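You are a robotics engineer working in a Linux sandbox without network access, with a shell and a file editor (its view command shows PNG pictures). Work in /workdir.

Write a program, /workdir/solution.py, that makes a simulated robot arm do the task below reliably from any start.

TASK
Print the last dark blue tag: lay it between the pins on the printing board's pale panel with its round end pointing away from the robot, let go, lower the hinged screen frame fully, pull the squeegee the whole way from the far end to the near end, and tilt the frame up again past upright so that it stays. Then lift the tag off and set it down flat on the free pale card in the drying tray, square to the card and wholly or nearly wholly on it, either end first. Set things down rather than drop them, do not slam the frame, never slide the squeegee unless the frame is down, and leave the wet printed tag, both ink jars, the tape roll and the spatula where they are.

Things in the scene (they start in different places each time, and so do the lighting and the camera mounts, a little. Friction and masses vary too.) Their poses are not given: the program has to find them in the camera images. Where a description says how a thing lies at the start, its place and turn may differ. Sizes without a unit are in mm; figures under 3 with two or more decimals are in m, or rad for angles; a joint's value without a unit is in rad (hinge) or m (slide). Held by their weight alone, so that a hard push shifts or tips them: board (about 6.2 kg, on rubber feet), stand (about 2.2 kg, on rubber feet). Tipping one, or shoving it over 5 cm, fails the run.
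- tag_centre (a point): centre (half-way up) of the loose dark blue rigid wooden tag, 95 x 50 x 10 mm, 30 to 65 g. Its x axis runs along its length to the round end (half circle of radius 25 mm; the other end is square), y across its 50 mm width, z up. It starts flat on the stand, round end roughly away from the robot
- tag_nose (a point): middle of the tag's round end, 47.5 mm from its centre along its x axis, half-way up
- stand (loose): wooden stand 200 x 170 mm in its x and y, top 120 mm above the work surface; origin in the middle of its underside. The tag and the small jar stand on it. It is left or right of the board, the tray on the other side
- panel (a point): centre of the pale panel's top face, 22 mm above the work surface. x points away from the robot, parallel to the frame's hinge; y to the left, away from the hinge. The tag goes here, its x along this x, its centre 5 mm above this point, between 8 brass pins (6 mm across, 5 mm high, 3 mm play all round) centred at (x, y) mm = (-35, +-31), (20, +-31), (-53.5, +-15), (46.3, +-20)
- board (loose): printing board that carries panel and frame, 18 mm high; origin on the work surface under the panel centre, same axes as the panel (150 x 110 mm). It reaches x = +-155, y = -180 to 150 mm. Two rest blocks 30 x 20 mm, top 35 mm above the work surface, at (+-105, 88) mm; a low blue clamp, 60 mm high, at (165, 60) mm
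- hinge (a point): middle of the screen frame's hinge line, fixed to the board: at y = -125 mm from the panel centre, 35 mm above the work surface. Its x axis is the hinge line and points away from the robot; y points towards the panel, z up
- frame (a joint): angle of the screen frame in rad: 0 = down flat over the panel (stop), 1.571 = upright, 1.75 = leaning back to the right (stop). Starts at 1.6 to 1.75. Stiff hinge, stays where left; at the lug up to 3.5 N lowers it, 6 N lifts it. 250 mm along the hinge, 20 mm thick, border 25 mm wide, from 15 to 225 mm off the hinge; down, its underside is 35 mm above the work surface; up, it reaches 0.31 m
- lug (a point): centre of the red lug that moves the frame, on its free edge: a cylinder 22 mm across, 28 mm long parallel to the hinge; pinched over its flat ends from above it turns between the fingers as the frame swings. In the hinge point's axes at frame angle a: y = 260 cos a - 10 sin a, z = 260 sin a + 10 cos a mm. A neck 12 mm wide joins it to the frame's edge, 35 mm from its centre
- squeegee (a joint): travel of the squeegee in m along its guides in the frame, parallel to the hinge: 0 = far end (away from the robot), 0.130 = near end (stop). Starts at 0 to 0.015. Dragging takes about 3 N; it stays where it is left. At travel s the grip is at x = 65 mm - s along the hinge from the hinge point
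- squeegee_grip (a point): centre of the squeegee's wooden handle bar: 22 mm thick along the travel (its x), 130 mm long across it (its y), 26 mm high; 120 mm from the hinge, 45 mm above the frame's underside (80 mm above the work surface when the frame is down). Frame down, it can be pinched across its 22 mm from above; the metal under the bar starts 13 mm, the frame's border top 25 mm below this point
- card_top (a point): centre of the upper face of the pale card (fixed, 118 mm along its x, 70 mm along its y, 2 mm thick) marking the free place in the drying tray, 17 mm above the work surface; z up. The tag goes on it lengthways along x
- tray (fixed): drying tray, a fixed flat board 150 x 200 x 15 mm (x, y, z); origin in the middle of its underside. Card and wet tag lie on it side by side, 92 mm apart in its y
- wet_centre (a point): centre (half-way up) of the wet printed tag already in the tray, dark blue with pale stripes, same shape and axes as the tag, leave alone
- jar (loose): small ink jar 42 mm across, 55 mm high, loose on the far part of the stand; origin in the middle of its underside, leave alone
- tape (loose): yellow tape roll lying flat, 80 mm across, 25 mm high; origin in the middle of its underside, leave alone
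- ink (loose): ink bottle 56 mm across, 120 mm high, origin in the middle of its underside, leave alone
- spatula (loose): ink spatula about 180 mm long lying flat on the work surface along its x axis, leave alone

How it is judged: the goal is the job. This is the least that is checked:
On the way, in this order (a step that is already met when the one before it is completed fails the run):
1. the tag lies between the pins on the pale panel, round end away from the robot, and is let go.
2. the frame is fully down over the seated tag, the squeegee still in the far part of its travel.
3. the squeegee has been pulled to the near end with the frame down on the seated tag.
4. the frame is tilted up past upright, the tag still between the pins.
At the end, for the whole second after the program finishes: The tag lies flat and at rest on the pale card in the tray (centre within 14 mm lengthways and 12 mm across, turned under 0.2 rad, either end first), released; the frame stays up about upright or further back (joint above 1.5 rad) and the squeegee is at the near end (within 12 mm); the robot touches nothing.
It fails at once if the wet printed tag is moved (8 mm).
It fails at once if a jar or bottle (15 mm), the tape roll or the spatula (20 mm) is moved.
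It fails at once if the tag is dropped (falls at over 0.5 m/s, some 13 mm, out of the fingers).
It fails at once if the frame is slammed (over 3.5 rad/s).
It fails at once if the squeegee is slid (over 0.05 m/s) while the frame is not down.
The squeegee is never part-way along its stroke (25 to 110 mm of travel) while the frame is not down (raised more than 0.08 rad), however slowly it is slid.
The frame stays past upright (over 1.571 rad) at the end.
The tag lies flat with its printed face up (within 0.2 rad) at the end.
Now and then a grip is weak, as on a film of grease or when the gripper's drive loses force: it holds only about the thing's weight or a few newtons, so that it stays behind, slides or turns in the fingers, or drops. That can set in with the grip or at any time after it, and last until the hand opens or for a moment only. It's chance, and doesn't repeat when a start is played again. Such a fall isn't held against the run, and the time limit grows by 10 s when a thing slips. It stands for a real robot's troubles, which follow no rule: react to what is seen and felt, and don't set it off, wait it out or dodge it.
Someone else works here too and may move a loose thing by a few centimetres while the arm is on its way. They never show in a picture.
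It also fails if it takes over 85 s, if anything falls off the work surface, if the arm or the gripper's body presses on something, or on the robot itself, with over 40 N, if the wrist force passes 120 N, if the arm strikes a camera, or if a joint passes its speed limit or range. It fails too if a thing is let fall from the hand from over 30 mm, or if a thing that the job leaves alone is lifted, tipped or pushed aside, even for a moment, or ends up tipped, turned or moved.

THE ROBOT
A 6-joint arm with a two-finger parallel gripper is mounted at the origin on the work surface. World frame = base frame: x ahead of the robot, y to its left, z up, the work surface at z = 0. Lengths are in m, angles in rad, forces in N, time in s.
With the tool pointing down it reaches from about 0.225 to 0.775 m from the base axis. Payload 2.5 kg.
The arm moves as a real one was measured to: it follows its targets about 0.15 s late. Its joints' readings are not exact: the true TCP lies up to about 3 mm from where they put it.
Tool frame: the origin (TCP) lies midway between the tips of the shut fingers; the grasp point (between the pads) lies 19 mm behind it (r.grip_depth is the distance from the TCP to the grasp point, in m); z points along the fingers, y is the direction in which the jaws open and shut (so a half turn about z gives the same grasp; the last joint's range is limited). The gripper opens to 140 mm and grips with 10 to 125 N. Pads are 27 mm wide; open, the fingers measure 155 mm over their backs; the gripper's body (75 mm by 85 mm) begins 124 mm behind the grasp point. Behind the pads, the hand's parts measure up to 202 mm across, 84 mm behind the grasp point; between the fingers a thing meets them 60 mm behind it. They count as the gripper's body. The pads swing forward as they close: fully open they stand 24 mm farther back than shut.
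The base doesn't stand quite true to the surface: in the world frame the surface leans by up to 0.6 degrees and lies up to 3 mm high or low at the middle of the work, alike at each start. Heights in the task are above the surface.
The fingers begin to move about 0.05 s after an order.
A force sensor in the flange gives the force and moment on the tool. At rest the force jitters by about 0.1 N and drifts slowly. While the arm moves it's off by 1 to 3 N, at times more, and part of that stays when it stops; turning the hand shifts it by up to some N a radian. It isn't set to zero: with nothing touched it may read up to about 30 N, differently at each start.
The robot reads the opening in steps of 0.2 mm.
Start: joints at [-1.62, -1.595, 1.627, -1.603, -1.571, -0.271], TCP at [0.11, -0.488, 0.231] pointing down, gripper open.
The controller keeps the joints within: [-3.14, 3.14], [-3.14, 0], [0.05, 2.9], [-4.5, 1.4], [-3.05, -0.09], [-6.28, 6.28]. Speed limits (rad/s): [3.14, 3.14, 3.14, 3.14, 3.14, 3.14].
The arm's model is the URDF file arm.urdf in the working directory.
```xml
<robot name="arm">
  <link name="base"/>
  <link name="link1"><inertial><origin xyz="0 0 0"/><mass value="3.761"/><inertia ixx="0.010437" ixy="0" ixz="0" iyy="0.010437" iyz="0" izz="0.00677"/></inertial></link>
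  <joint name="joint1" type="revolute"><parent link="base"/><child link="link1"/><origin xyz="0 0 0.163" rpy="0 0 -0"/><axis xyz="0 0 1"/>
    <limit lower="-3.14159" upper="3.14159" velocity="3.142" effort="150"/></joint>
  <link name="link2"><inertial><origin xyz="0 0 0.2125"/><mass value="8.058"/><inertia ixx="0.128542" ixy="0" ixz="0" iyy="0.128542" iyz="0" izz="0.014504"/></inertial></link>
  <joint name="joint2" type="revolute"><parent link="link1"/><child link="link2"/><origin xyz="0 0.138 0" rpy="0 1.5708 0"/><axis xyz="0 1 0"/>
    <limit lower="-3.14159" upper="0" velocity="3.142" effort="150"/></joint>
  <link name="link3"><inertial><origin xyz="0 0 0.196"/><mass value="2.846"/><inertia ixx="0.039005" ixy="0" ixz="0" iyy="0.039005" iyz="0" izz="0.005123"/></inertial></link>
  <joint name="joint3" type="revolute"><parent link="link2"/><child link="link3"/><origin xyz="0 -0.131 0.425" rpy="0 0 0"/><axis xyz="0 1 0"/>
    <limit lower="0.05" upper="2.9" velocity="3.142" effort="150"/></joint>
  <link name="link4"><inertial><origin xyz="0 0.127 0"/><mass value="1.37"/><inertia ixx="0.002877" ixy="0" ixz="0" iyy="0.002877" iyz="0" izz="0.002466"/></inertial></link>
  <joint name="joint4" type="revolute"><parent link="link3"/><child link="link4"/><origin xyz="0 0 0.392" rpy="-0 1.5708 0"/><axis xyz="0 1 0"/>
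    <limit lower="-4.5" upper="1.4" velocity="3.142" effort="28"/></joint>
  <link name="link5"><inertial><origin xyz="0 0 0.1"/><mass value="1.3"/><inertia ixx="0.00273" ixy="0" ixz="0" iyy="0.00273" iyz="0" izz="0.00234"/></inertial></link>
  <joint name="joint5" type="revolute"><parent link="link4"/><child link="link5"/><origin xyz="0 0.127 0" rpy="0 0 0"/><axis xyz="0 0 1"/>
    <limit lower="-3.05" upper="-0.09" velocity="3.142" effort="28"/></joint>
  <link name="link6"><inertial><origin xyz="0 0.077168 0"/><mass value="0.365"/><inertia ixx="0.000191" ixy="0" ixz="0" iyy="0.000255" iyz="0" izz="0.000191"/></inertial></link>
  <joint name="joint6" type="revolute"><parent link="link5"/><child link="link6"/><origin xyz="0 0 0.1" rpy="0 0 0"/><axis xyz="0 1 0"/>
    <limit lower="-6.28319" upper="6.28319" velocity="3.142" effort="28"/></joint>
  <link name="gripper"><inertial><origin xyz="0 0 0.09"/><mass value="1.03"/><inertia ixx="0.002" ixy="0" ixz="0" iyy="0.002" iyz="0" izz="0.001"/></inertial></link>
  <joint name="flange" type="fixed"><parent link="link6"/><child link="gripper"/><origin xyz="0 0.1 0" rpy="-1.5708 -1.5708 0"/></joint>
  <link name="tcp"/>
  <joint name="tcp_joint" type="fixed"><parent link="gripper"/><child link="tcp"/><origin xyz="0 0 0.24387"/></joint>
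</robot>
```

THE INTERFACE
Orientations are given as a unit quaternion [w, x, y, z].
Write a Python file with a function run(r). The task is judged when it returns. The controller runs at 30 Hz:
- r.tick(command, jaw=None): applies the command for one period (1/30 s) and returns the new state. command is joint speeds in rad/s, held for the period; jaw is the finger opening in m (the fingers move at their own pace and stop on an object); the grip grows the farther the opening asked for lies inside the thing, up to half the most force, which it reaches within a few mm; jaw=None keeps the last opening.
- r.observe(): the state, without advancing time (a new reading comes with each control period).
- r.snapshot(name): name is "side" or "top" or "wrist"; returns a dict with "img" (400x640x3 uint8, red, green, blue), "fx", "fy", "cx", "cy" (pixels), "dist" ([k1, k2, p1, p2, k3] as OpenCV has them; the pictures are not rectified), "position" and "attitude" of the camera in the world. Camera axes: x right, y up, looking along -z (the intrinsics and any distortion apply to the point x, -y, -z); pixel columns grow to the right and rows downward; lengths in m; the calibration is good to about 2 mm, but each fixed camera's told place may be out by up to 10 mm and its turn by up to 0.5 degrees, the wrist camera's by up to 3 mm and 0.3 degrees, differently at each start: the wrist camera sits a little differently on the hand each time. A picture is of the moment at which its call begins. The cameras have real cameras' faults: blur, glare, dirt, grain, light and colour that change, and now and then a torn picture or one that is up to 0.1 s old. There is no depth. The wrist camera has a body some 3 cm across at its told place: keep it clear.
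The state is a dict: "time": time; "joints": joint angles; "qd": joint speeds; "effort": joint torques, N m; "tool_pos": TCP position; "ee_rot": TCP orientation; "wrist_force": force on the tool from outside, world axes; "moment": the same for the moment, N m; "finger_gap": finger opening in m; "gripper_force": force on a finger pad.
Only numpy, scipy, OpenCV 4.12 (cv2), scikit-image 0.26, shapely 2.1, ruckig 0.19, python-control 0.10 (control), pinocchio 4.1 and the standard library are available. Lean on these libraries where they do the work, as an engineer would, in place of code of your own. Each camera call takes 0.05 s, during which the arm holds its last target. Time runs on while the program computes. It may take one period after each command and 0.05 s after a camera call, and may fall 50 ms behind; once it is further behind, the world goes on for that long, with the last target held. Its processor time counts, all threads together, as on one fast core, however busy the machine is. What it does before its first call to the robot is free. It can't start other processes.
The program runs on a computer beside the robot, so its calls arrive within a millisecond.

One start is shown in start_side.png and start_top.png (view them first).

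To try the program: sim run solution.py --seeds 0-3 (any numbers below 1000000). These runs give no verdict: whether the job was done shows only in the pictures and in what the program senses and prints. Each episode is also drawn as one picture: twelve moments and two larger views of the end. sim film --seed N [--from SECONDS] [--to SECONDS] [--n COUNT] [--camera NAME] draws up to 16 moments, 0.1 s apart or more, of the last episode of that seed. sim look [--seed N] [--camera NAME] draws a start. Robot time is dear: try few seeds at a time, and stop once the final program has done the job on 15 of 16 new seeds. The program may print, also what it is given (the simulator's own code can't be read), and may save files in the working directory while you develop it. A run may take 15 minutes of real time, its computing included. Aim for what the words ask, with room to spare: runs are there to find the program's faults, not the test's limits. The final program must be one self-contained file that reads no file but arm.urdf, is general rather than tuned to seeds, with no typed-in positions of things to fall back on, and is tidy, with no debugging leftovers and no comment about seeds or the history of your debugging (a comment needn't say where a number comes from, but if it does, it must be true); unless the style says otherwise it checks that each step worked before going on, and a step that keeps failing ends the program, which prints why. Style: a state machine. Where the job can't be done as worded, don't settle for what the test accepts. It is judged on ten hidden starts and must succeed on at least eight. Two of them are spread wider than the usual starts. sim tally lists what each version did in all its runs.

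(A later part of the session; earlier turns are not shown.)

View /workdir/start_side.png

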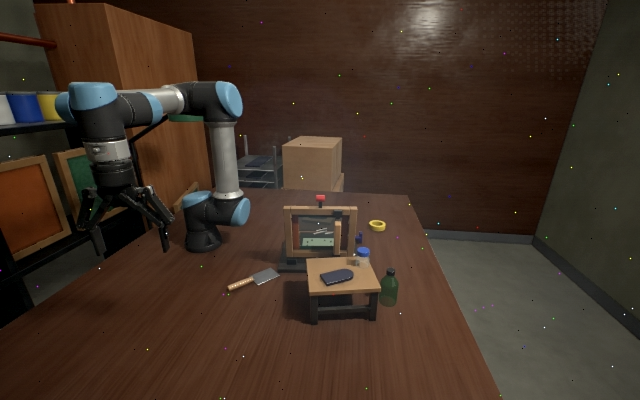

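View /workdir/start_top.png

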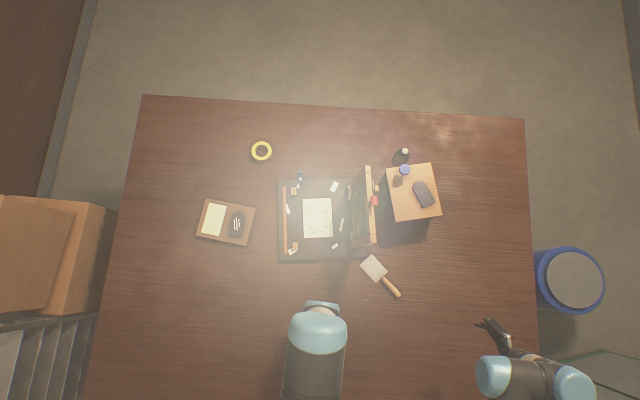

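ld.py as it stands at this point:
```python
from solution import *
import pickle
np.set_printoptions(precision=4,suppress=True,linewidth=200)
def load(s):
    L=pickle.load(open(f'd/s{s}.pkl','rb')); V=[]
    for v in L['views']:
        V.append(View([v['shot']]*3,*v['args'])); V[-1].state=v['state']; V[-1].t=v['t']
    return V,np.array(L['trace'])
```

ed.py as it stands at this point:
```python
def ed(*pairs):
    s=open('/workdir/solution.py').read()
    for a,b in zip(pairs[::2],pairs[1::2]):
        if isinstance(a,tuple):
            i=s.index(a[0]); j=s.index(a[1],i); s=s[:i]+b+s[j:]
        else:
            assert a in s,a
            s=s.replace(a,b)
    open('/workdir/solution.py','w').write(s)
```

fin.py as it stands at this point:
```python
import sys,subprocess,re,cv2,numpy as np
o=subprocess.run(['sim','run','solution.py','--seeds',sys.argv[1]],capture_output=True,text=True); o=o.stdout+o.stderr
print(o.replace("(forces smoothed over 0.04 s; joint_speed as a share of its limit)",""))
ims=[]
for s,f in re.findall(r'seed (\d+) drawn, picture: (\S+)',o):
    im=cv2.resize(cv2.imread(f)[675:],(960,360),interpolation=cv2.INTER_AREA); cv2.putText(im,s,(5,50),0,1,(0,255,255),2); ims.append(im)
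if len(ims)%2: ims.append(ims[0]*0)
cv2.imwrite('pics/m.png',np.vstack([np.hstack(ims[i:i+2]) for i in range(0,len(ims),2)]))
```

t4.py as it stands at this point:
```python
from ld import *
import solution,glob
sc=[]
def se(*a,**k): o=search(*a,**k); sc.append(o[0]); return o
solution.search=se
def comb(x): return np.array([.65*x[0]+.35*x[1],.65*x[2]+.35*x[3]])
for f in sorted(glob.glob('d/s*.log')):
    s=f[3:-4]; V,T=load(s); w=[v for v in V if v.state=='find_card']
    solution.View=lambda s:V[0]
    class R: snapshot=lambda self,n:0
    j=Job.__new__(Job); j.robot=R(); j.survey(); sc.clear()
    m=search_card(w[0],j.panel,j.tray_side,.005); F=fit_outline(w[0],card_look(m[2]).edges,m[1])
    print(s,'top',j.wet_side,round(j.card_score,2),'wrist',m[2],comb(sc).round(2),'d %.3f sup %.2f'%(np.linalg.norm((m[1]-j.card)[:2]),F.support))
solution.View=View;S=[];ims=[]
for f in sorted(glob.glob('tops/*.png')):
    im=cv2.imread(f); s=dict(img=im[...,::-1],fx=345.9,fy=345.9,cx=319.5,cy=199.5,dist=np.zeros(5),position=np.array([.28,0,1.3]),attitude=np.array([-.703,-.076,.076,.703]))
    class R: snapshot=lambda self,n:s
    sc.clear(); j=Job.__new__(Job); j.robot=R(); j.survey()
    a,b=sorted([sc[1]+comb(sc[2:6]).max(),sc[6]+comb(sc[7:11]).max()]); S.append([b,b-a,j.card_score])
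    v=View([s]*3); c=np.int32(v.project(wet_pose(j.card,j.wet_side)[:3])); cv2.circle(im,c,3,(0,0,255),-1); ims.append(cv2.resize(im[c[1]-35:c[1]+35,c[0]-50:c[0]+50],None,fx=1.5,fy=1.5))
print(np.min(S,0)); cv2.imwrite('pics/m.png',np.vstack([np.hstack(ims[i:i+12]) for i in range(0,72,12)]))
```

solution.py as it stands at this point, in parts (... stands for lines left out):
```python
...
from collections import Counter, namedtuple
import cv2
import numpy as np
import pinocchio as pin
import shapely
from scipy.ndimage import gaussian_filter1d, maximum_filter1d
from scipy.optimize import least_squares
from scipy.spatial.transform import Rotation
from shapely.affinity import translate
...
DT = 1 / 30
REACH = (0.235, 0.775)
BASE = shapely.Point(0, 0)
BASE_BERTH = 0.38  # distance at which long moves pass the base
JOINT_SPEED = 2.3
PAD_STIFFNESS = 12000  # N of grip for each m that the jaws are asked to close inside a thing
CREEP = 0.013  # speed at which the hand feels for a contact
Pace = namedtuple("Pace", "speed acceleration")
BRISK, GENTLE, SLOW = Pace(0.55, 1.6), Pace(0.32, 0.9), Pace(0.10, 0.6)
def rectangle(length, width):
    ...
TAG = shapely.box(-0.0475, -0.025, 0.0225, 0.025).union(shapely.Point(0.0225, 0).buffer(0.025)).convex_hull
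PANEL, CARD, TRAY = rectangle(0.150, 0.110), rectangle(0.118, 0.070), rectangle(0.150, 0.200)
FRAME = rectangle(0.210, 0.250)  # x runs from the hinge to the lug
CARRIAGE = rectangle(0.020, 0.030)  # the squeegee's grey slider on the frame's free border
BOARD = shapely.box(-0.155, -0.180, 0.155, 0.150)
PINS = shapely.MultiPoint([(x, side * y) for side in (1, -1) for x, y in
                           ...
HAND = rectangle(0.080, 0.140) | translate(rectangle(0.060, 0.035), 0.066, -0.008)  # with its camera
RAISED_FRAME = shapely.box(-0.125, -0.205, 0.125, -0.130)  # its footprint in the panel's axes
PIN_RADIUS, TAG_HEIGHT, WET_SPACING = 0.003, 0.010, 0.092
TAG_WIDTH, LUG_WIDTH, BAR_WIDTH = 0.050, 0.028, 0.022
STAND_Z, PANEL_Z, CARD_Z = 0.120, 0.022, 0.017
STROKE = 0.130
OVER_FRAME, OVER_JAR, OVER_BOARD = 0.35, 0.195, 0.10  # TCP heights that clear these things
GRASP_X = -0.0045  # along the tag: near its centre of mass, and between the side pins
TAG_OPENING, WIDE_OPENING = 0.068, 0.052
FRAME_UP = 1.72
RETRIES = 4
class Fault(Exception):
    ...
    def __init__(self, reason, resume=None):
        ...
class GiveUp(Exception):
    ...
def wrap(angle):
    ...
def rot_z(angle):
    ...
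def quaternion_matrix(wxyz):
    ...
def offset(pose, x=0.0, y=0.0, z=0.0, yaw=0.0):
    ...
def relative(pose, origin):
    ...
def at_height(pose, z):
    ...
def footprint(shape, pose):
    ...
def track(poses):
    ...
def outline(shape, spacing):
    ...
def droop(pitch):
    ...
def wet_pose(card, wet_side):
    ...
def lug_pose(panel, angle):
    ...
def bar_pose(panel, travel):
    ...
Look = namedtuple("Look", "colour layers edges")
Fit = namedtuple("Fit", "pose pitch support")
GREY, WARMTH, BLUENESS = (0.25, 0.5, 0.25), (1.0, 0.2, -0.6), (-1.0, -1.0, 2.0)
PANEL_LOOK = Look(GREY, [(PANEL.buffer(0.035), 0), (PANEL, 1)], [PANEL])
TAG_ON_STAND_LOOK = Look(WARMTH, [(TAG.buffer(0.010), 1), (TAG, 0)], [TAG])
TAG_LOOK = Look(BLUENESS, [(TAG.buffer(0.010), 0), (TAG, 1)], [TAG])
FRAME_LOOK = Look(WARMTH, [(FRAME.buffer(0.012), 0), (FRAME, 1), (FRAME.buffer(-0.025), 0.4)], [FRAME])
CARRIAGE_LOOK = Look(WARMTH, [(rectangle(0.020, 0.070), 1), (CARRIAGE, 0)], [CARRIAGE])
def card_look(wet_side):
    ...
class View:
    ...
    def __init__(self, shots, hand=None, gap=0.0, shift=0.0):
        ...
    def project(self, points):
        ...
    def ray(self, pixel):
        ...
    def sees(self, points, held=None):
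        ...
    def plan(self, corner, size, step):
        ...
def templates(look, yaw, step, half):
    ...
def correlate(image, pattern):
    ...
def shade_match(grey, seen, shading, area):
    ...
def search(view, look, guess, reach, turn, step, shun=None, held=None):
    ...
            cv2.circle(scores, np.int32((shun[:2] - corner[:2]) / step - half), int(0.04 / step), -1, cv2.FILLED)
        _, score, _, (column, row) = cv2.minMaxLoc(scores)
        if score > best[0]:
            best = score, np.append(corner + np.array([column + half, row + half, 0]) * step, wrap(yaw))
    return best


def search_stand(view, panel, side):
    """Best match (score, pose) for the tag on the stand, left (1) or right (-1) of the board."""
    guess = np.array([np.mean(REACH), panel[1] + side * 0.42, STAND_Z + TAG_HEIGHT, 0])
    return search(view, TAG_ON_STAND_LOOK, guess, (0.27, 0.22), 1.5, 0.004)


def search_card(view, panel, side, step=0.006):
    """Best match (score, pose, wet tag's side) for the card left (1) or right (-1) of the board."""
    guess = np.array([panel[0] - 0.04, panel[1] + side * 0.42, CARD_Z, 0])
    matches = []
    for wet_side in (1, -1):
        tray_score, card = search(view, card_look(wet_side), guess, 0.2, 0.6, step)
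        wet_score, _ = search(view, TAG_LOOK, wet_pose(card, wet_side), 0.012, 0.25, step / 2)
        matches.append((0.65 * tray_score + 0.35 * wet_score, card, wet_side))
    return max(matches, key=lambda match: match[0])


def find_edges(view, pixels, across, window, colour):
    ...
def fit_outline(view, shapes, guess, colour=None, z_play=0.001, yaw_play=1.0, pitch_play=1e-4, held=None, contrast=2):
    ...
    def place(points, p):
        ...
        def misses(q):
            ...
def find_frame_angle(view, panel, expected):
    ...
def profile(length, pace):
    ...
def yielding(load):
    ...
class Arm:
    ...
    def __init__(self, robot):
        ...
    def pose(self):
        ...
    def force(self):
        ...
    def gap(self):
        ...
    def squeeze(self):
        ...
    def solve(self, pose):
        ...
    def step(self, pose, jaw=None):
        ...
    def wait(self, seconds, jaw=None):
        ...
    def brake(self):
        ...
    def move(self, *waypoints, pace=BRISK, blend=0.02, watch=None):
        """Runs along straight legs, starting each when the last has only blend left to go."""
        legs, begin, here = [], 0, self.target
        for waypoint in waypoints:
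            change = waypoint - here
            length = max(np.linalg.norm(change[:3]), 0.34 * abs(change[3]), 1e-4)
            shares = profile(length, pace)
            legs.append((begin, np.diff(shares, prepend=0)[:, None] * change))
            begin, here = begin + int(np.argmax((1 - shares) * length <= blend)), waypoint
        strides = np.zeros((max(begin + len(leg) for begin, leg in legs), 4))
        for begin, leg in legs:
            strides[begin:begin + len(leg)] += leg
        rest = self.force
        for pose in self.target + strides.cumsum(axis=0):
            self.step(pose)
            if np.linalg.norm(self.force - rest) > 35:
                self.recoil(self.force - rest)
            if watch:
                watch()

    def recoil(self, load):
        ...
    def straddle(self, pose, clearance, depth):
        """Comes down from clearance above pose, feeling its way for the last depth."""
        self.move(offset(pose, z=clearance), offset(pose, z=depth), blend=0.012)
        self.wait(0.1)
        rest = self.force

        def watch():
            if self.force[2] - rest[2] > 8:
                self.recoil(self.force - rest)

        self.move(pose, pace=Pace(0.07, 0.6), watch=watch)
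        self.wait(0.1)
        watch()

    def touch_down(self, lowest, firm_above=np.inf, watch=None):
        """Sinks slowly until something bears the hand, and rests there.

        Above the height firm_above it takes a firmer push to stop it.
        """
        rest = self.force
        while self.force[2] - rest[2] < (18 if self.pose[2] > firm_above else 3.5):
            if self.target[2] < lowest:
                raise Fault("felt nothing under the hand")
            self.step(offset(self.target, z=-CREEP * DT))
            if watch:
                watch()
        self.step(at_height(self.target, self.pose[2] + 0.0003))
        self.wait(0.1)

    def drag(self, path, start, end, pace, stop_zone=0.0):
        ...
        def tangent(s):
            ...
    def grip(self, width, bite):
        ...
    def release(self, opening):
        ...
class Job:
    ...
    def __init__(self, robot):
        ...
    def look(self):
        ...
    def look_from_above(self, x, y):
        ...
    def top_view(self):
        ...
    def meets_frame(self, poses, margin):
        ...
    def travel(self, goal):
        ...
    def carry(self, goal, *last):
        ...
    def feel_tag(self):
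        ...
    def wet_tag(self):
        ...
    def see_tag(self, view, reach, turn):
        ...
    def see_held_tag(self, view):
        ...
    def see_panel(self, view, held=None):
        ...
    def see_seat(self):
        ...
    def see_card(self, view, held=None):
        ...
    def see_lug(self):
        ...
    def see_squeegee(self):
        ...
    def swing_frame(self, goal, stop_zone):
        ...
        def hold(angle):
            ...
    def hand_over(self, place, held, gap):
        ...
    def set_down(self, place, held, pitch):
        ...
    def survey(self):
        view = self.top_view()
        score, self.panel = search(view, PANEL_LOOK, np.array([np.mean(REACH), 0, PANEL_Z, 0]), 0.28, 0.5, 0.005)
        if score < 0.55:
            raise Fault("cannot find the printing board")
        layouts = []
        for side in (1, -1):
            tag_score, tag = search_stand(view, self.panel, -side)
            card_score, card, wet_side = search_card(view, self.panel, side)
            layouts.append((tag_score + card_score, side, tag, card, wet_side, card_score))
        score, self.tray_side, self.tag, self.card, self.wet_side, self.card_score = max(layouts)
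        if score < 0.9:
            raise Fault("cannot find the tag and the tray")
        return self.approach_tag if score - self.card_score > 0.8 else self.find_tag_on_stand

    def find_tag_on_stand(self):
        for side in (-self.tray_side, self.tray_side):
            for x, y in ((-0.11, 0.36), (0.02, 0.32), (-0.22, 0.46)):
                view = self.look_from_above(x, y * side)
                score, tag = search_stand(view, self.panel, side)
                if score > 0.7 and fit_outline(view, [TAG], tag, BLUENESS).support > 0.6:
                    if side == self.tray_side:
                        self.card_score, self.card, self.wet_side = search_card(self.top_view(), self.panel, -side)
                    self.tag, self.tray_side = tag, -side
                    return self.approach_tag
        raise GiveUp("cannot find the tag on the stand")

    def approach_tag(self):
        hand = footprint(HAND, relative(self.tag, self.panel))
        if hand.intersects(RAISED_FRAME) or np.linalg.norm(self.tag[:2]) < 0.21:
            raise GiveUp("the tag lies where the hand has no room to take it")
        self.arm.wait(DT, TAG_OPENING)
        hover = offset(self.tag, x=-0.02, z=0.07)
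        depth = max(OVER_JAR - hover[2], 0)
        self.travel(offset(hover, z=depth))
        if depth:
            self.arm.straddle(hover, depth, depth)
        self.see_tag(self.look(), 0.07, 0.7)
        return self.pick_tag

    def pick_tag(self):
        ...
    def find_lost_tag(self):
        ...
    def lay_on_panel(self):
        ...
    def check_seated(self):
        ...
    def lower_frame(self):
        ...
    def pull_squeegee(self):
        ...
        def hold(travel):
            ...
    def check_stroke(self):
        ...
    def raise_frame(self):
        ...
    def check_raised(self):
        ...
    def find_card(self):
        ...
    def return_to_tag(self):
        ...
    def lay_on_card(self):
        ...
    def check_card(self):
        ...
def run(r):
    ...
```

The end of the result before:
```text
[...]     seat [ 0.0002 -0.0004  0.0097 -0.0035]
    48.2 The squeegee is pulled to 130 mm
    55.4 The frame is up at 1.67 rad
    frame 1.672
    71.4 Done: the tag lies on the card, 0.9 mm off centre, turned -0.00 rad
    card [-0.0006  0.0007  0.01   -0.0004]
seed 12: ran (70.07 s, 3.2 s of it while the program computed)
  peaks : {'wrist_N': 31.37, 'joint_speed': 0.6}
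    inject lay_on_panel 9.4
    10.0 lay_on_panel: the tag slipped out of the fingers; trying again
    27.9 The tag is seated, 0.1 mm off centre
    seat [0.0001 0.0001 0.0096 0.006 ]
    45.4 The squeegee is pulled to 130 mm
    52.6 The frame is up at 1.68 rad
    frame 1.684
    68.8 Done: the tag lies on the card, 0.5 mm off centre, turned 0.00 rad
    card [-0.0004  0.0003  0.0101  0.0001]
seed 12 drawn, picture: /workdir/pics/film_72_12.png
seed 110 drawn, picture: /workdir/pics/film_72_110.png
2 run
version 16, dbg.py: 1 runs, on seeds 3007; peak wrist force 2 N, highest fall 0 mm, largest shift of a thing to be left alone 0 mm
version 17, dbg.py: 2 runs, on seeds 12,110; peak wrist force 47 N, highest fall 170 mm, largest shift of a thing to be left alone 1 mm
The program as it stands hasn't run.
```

```bash
cd /workdir; grep -A3 find_lost d/s1.log; grep touch d/s110.log; python3 -c "
from ld import *
V,T=load(3007); a=np.hstack([v.img[...,::-1].astype(np.uint8) for v in V[1:4]])
V,T=load(110); i=[v.state for v in V].index('find_lost_tag')
cv2.imwrite('pics/m.png',np.vstack([a,np.hstack([v.img[...,::-1].astype(np.uint8) for v in V[i:i+3]])]))"
```

View /workdir/pics/m.png

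```text
53.2 find_lost_tag
   search ['TAG_LOOK'] 0.75 [ 0.2737 -0.0928  0.022  -0.1863]
55.6 approach_tag
   search ['TAG_LOOK'] 0.81 [ 0.2697 -0.0868  0.01   -0.0929]
   8.4 touch_down None gap 0.0681 sq 0.6 dF [ 2.4  1.7 10.4]
   21.5 touch_down None gap 0.0681 sq 9.0 dF [17.2  6.9 50.7]
   29.0 touch_down None gap 0.0464 sq 62.1 dF [1.8 0.5 8.7]
   63.8 touch_down None gap 0.0681 sq 1.8 dF [ 7.4  1.  17.2]
   69.7 touch_down None gap 0.0457 sq 68.4 dF [ 3.   1.6 19.6]
```

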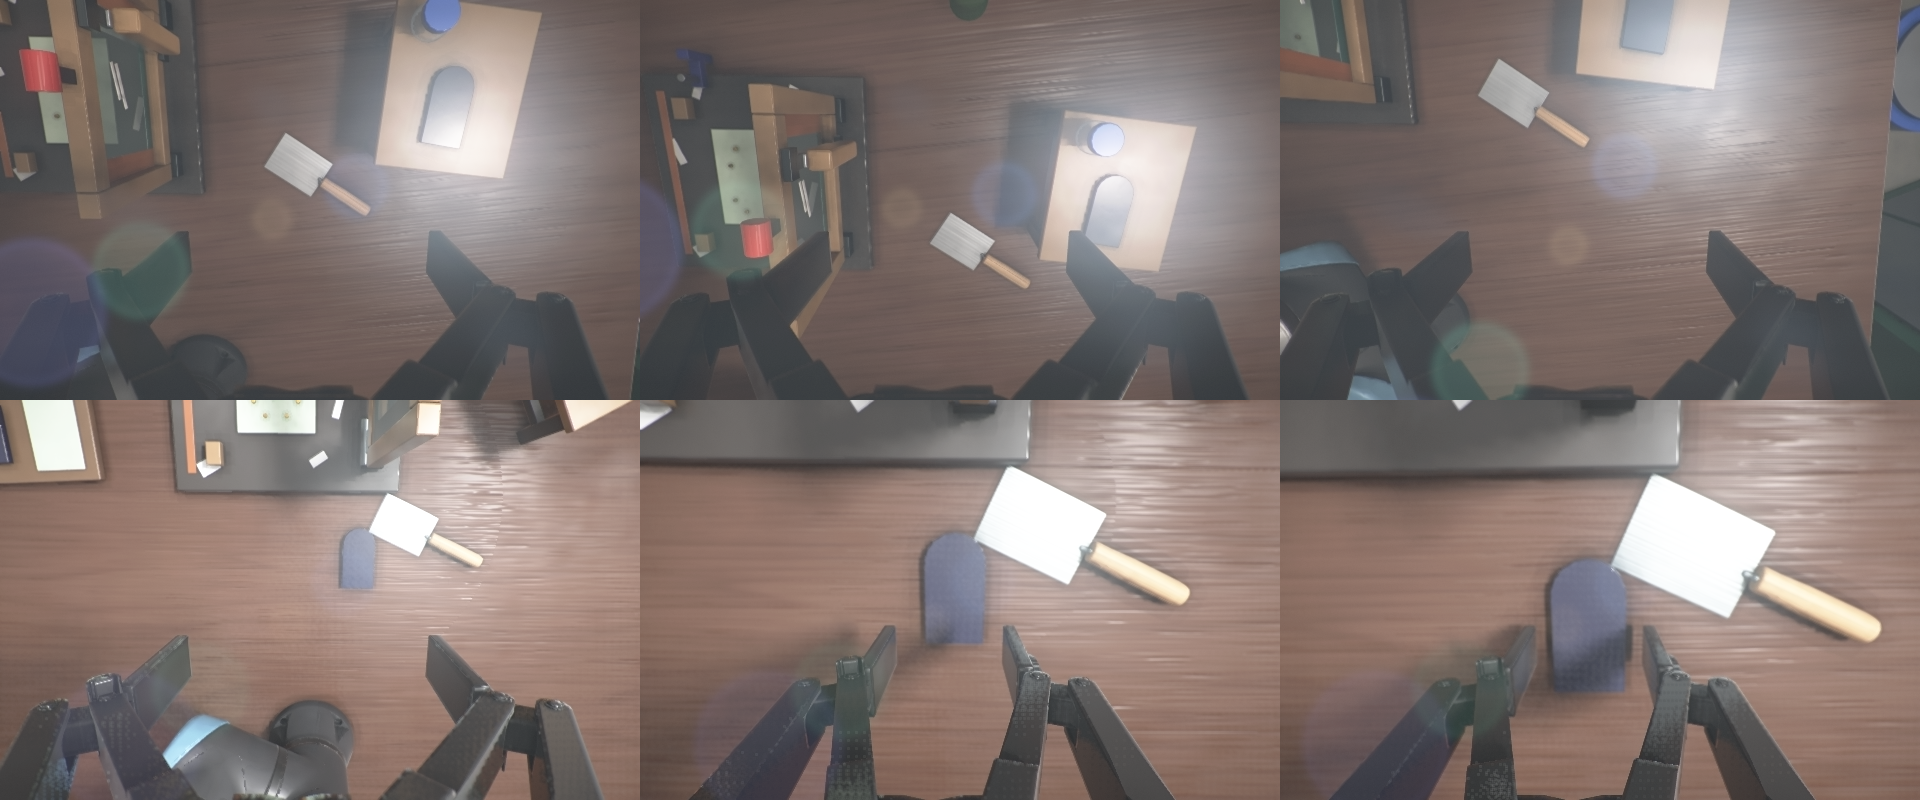

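```bash
cd /workdir; python3 - <<'E'
from ed import ed
ed("def search_stand(view, panel, side)","def search_stand(view, look, panel, side)","return search(view, TAG_ON_STAND_LOOK, guess","return search(view, look, guess",
"search_stand(view, self.panel, -side)","search_stand(view, TAG_ON_STAND_LOOK, self.panel, -side)",
("        for side in (-self.tray_side","        raise GiveUp(\"cannot find the tag on"),'''        side = -self.tray_side
        for x, y in ((-0.11, 0.36), (0.02, 0.32), (-0.22, 0.46), (-0.08, 0.52)):
            view = self.look_from_above(x, y * side)
            score, tag = search_stand(view, TAG_LOOK, self.panel, side)
            if score > 0.62 and fit_outline(view, [TAG], tag, BLUENESS).support > 0.55:
                self.tag = tag
                return self.approach_tag
''',"side, step=0.006):","side, step):","search_card(view, self.panel, side)","search_card(view, self.panel, side, 0.006)",
'''        rest = self.force
        while self.force[2]''','''        rest = self.force
        speed = CREEP * min(1, np.linalg.norm(self.target[:2]) / 0.5)  # the arm is stiffer near its base
        while self.force[2]''',"z=-CREEP * DT","z=-speed * DT")
from ld import *
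V,T=load(3007);P=search(V[0],PANEL_LOOK,np.array([.5,0,.022,0]),.28,.5,.005)[1]
for v in V[1:4]:
    s,t=search_stand(v,TAG_LOOK,P,-1); print(s,t,fit_outline(v,[TAG],t,BLUENESS).support)
E
awk 'length>120' solution.py; python3 fin.py 3007
```

```text
0.6329493522644043 [ 0.439  -0.412   0.13   -0.2812] 0.7303370786516854
0.5916048884391785 [ 0.491  -0.1     0.13   -0.1875] 0.7532467532467533
0.6618334054946899 [ 0.435  -0.416   0.13   -0.2812] 0.9574468085106383
seed 3007: ran (59.71 s, 1.94 s of it while the program computed)
  peaks : {'wrist_N': 23.77, 'joint_speed': 0.65}; upsets: ['board was moved 22 mm at 12.4 s']
  printed:
    The tag is seated, 0.9 mm off centre
    The squeegee is pulled to 130 mm
    The frame is up at 1.69 rad
    Done: the tag lies on the card, 0.8 mm off centre, turned 0.00 rad
seed 3007 drawn, picture: /workdir/pics/film_73_3007.png
1 run
```

```bash
cd /workdir; python3 - <<'E'
from ed import ed
ed("    guess = np.array([np.mean(REACH), panel[1] + side * 0.42, STAND_Z","    beside = 0.41 if side > 0 else -0.48  # the raised frame takes up room on the right\n    guess = np.array([np.mean(REACH), panel[1] + beside, STAND_Z",
("        side = -self.tray_side\n","\n    def approach_tag"),'''        side, best = -self.tray_side, 0.0
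        for x, y in ((-0.11, 0.36), (0.02, 0.32), (-0.08, 0.52), (-0.22, 0.46)):
            view = self.look_from_above(x, y * side)
            score, tag = search_stand(view, TAG_LOOK, self.panel, side)
            if score > best and fit_outline(view, [TAG], tag, BLUENESS).support > 0.55:
                best, self.tag = score, tag
            if best > 0.7:
                break
        if best < 0.5:
            raise Fault("cannot find the tag on the stand")
        return self.approach_tag
''')
E
python3 t4.py | tail -1; python3 fin.py 3007; python3 fin.py 4000-4007
```

View /workdir/pics/m.png

```text
3 top 1 0.74 wrist 1 [0.84 0.55] d 0.011 sup 0.99
seed 3007: ran (62.27 s, 2.2 s of it while the program computed)
  peaks : {'wrist_N': 22.31, 'joint_speed': 0.65}; upsets: ['board was moved 22 mm at 14.9 s']
  printed:
    The tag is seated, 0.5 mm off centre
    The squeegee is pulled to 130 mm
    The frame is up at 1.69 rad
    Done: the tag lies on the card, 0.7 mm off centre, turned 0.00 rad
seed 3007 drawn, picture: /workdir/pics/film_74_3007.png
1 run

seed 4000: ran (59.28 s, 2.06 s of it while the program computed)
  peaks : {'wrist_N': 21.42, 'joint_speed': 0.63}; upsets: ['board was moved 28 mm at 10.9 s']
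  printed:
    The tag is seated, 0.4 mm off centre
    The squeegee is pulled to 131 mm
    The frame is up at 1.68 rad
    Done: the tag lies on the card, 0.9 mm off centre, turned -0.00 rad
seed 4001: ran (58.79 s, 2.04 s of it while the program computed)
  peaks : {'wrist_N': 20.8, 'joint_speed': 0.62}
  printed:
    The tag is seated, 0.3 mm off centre
    The squeegee is pulled to 131 mm
    The frame is up at 1.68 rad
    Done: the tag lies on the card, 0.2 mm off centre, turned -0.00 rad
seed 4002: ran (57.63 s, 2.08 s of it while the program computed)
  peaks : {'wrist_N': 20.14, 'joint_speed': 0.66}; upsets: ['board was moved 17 mm at 10.5 s']
  printed:
    The tag is seated, 0.7 mm off centre
    The squeegee is pulled to 130 mm
    The frame is up at 1.67 rad
    Done: the tag lies on the card, 1.3 mm off centre, turned 0.00 rad
seed 4003: ran (58.55 s, 1.97 s of it while the program computed)
  peaks : {'wrist_N': 20.12, 'joint_speed': 0.63}
  printed:
    The tag is seated, 0.5 mm off centre
    The squeegee is pulled to 130 mm
    The frame is up at 1.68 rad
    Done: the tag lies on the card, 0.5 mm off centre, turned 0.00 rad
seed 4004: ran (59.66 s, 1.94 s of it while the program computed)
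  peaks : {'wrist_N': 22.67, 'joint_speed': 0.61}; upsets: ['board was moved 32 mm at 10.4 s']
  printed:
    The tag is seated, 0.3 mm off centre
    The squeegee is pulled to 130 mm
    The frame is up at 1.68 rad
    Done: the tag lies on the card, 0.6 mm off centre, turned -0.00 rad
seed 4005: ran (58.59 s, 2.01 s of it while the program computed)
  peaks : {'wrist_N': 19.74, 'joint_speed': 0.6}
  printed:
    The tag is seated, 0.3 mm off centre
    The squeegee is pulled to 130 mm
    The frame is up at 1.68 rad
    Done: the tag lies on the card, 0.4 mm off centre, turned 0.00 rad
seed 4006: ran (58.94 s, 2.02 s of it while the program computed)
  peaks : {'wrist_N': 24.81, 'joint_speed': 0.64}
  printed:
    The tag is seated, 0.6 mm off centre
    The squeegee is pulled to 130 mm
    The frame is up at 1.68 rad
    Done: the tag lies on the card, 0.4 mm off centre, turned -0.00 rad
seed 4007: ran (59.11 s, 1.99 s of it while the program computed)
  peaks : {'wrist_N': 24.66, 'joint_speed': 0.65}; upsets: ['board was moved 26 mm at 10.0 s']
  printed:
    The tag is seated, 0.5 mm off centre
    The squeegee is pulled to 131 mm
    The frame is up at 1.66 rad
    Done: the tag lies on the card, 0.3 mm off centre, turned 0.01 rad
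seed 4000 drawn, picture: /workdir/pics/film_82_4000.png
seed 4001 drawn, picture: /workdir/pics/film_82_4001.png
seed 4002 drawn, picture: /workdir/pics/film_82_4002.png
seed 4003 drawn, picture: /workdir/pics/film_82_4003.png
seed 4004 drawn, picture: /workdir/pics/film_82_4004.png
seed 4005 drawn, picture: /workdir/pics/film_82_4005.png
seed 4006 drawn, picture: /workdir/pics/film_82_4006.png
seed 4007 drawn, picture: /workdir/pics/film_82_4007.png
8 run

Traceback (most recent call last):
  File "/workdir/t4.py", line 12, in <module>
    m=search_card(w[0],j.panel,j.tray_side,.005); F=fit_outline(w[0],card_look(m[2]).edges,m[1])
                  ~^^^
IndexError: list index out of range
```

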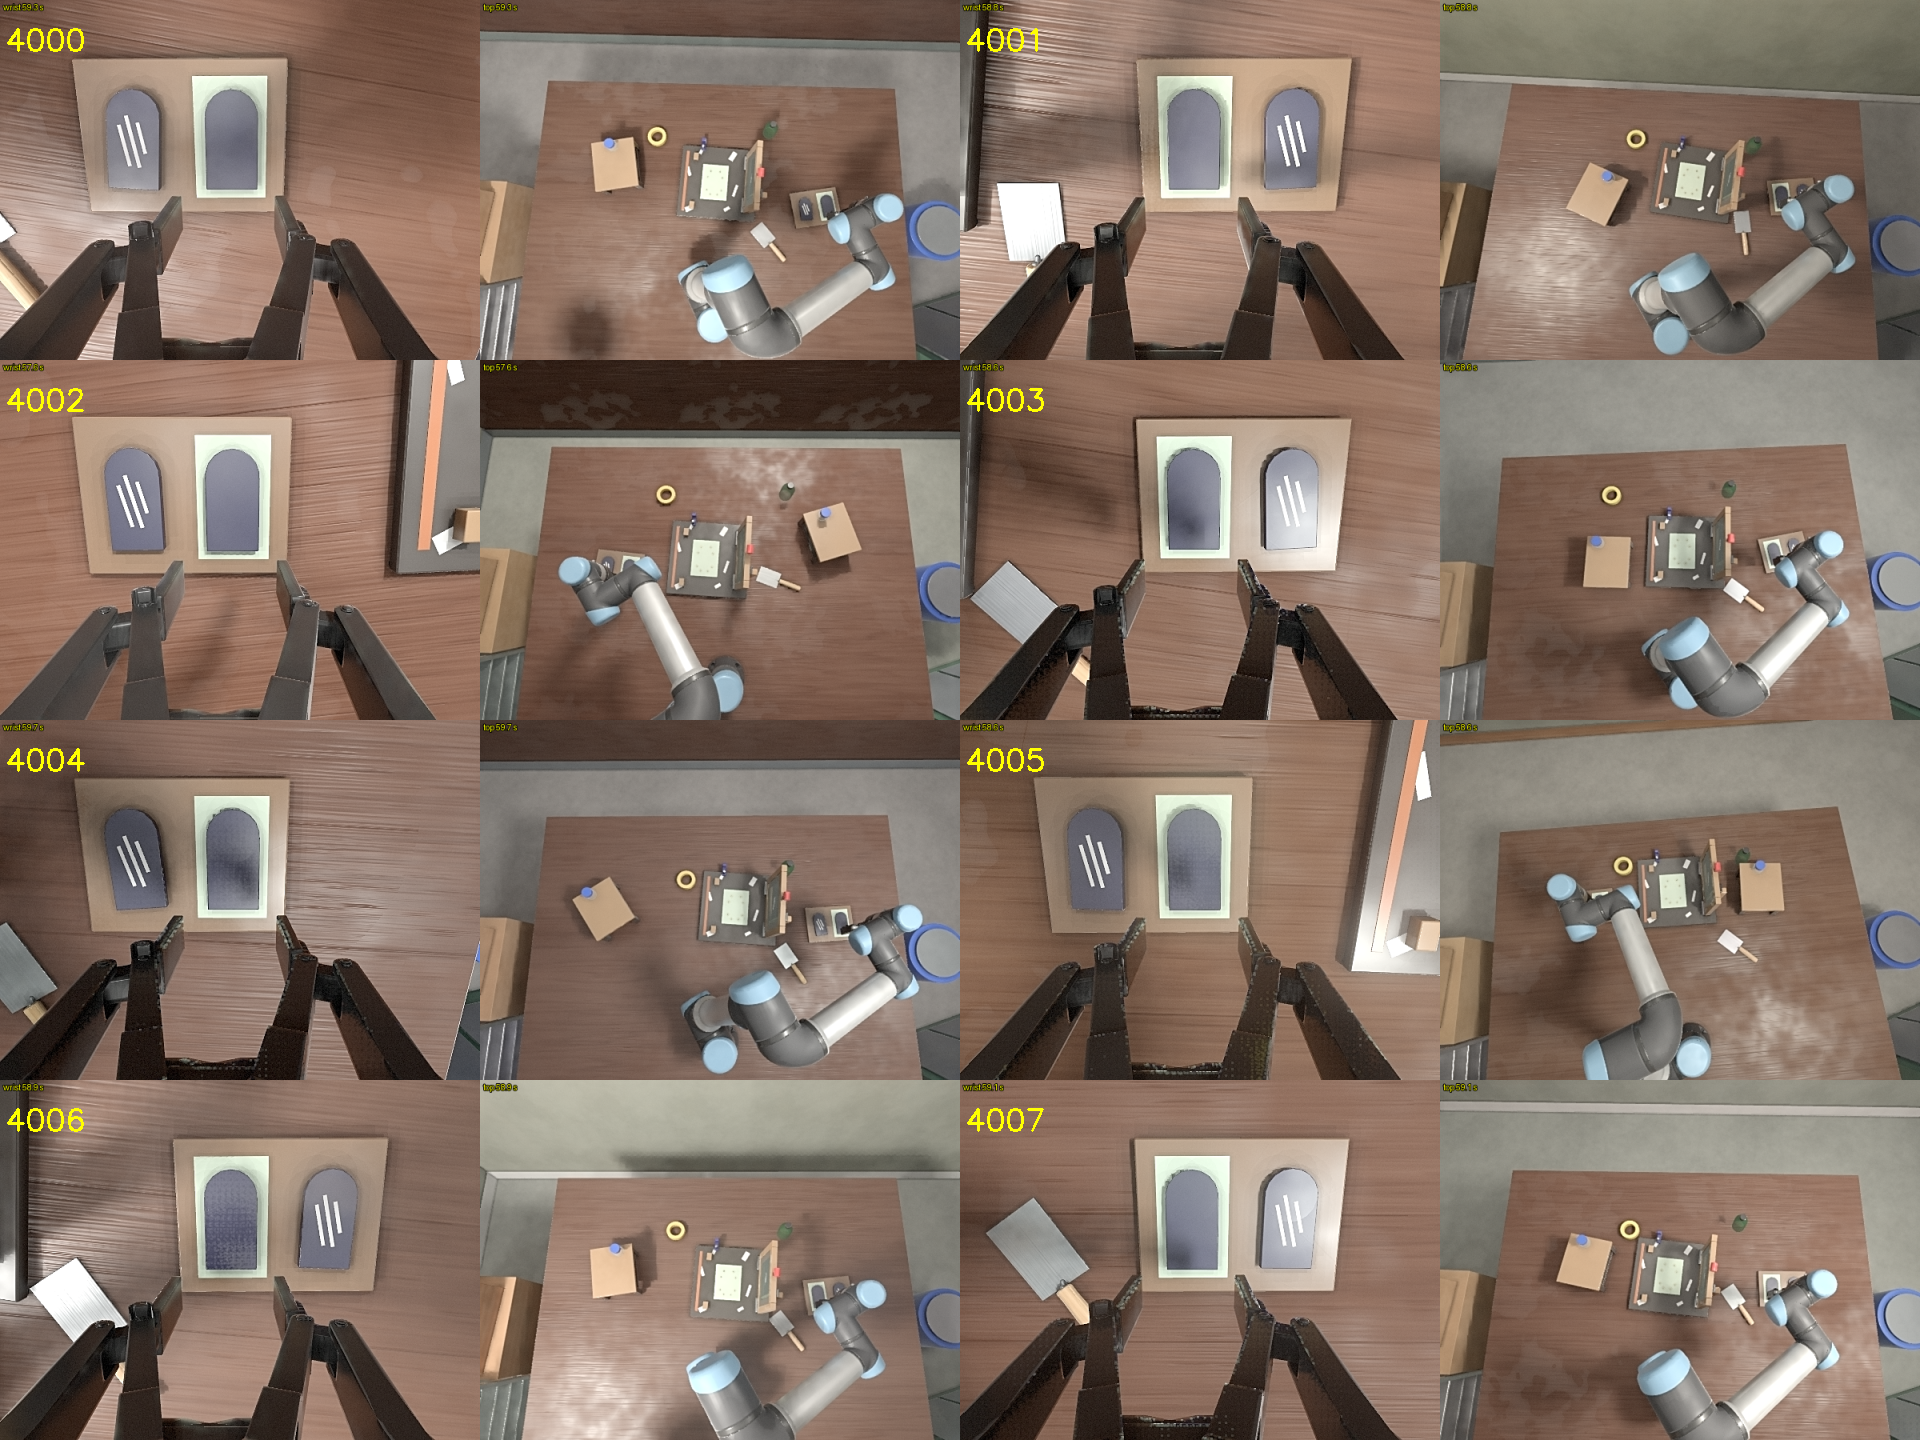

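```bash
cd /workdir; python3 fin.py 4008-4015 | grep -v drawn; sim tally | tail -8; mkdir -p dev; mv core.py p0.py p1.py t*.py ld.py ed.py go.py fin.py hook.py inj.py dbg.py d tops dev/; rm -rf __pycache__; ls; grep -n -i -E "seed|debug|open\(" solution.py
```

View /workdir/pics/m.png

```text
seed 4008: ran (58.38 s, 2.02 s of it while the program computed)
  peaks : {'wrist_N': 18.14, 'joint_speed': 0.62}; upsets: ['board was moved 23 mm at 10.7 s']
  printed:
    The tag is seated, 0.9 mm off centre
    The squeegee is pulled to 130 mm
    The frame is up at 1.71 rad
    Done: the tag lies on the card, 0.7 mm off centre, turned -0.01 rad
seed 4009: ran (58.42 s, 2.03 s of it while the program computed)
  peaks : {'wrist_N': 27.42, 'joint_speed': 0.64}
  printed:
    The tag is seated, 0.9 mm off centre
    The squeegee is pulled to 131 mm
    The frame is up at 1.68 rad
    Done: the tag lies on the card, 0.6 mm off centre, turned 0.00 rad
seed 4010: ran (58.71 s, 2.06 s of it while the program computed)
  peaks : {'wrist_N': 25.25, 'joint_speed': 0.64}; upsets: ['board was moved 19 mm at 9.7 s']
  printed:
    The tag is seated, 0.6 mm off centre
    The squeegee is pulled to 129 mm
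    The frame is up at 1.69 rad
    Done: the tag lies on the card, 0.6 mm off centre, turned 0.00 rad
seed 4011: ran (58.56 s, 2.08 s of it while the program computed)
  peaks : {'wrist_N': 18.7, 'joint_speed': 0.6}; upsets: ['board was moved 21 mm at 10.3 s']
  printed:
    The tag is seated, 0.1 mm off centre
    The squeegee is pulled to 130 mm
    The frame is up at 1.69 rad
    Done: the tag lies on the card, 0.4 mm off centre, turned 0.00 rad
seed 4012: ran (58.81 s, 2.06 s of it while the program computed)
  peaks : {'wrist_N': 24.37, 'joint_speed': 0.64}
  printed:
    The tag is seated, 1.4 mm off centre
    The squeegee is pulled to 131 mm
    The frame is up at 1.66 rad
    Done: the tag lies on the card, 0.3 mm off centre, turned -0.00 rad
seed 4013: ran (58.66 s, 2.01 s of it while the program computed)
  peaks : {'wrist_N': 18.94, 'joint_speed': 0.63}
  printed:
    The grip feels weak; gripping again
    The tag is seated, 0.7 mm off centre
    The squeegee is pulled to 131 mm
    The frame is up at 1.68 rad
    Done: the tag lies on the card, 0.6 mm off centre, turned -0.00 rad
seed 4014: ran (57.68 s, 2.0 s of it while the program computed)
  peaks : {'wrist_N': 23.77, 'joint_speed': 0.64}
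  printed:
    The tag is seated, 0.8 mm off centre
    The squeegee is pulled to 130 mm
    The frame is up at 1.68 rad
    Done: the tag lies on the card, 1.3 mm off centre, turned -0.01 rad
seed 4015: ran (58.63 s, 2.01 s of it while the program computed)
  peaks : {'wrist_N': 20.85, 'joint_speed': 0.62}
  printed:
    The tag is seated, 0.5 mm off centre
    The squeegee is pulled to 130 mm
    The frame is up at 1.68 rad
    Done: the tag lies on the card, 0.8 mm off centre, turned 0.00 rad
8 run

version 12, solution.py: 16 runs, on seeds 2000-2015; peak wrist force 30 N, highest fall 0 mm, largest shift of a thing to be left alone 0 mm
version 13, dbg.py: 2 runs, on seeds 1,13; peak wrist force 43 N, highest fall 81 mm, largest shift of a thing to be left alone 0 mm
version 14, solution.py: 8 runs, on seeds 3000-3007; peak wrist force 154 N, highest fall 0 mm, largest shift of a thing to be left alone 4 mm
version 15, dbg.py: 1 runs, on seeds 3007; peak wrist force 2 N, highest fall 0 mm, largest shift of a thing to be left alone 0 mm
version 16, dbg.py: 1 runs, on seeds 3007; peak wrist force 2 N, highest fall 0 mm, largest shift of a thing to be left alone 0 mm
version 17, dbg.py: 2 runs, on seeds 12,110; peak wrist force 47 N, highest fall 170 mm, largest shift of a thing to be left alone 1 mm
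version 18, solution.py: 1 runs, on seeds 3007; peak wrist force 24 N, highest fall 0 mm, largest shift of a thing to be left alone 0 mm
version 19, solution.py as it stands: 17 runs, on seeds 3007,4000-4015; peak wrist force 27 N, highest fall 0 mm, largest shift of a thing to be left alone 0 mm
arm.urdf
dev
pics
solution.py
start_side.png
start_top.png
```

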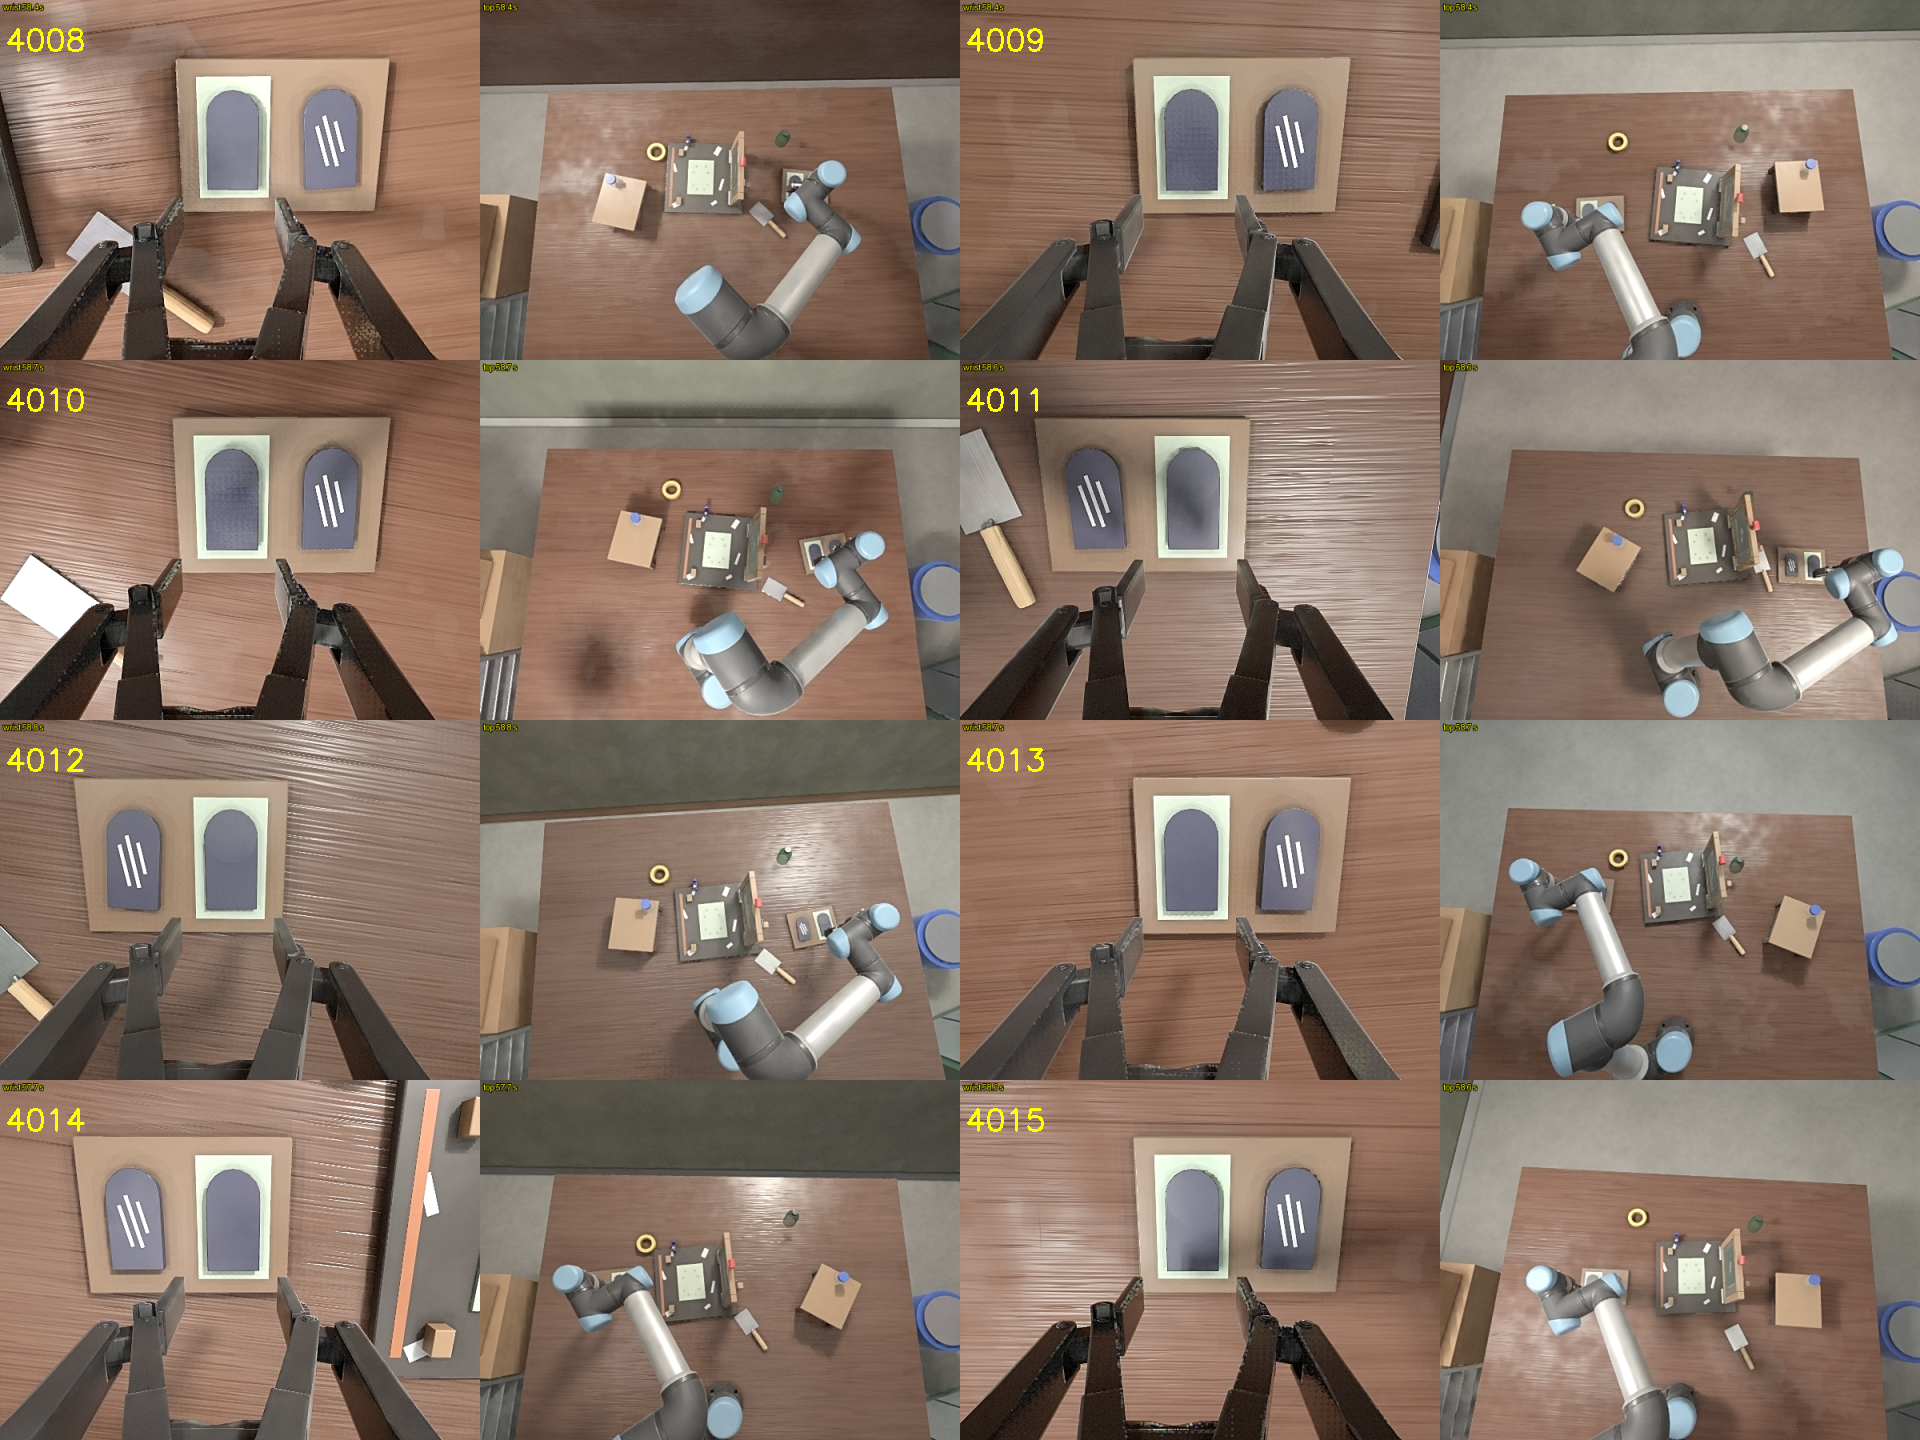

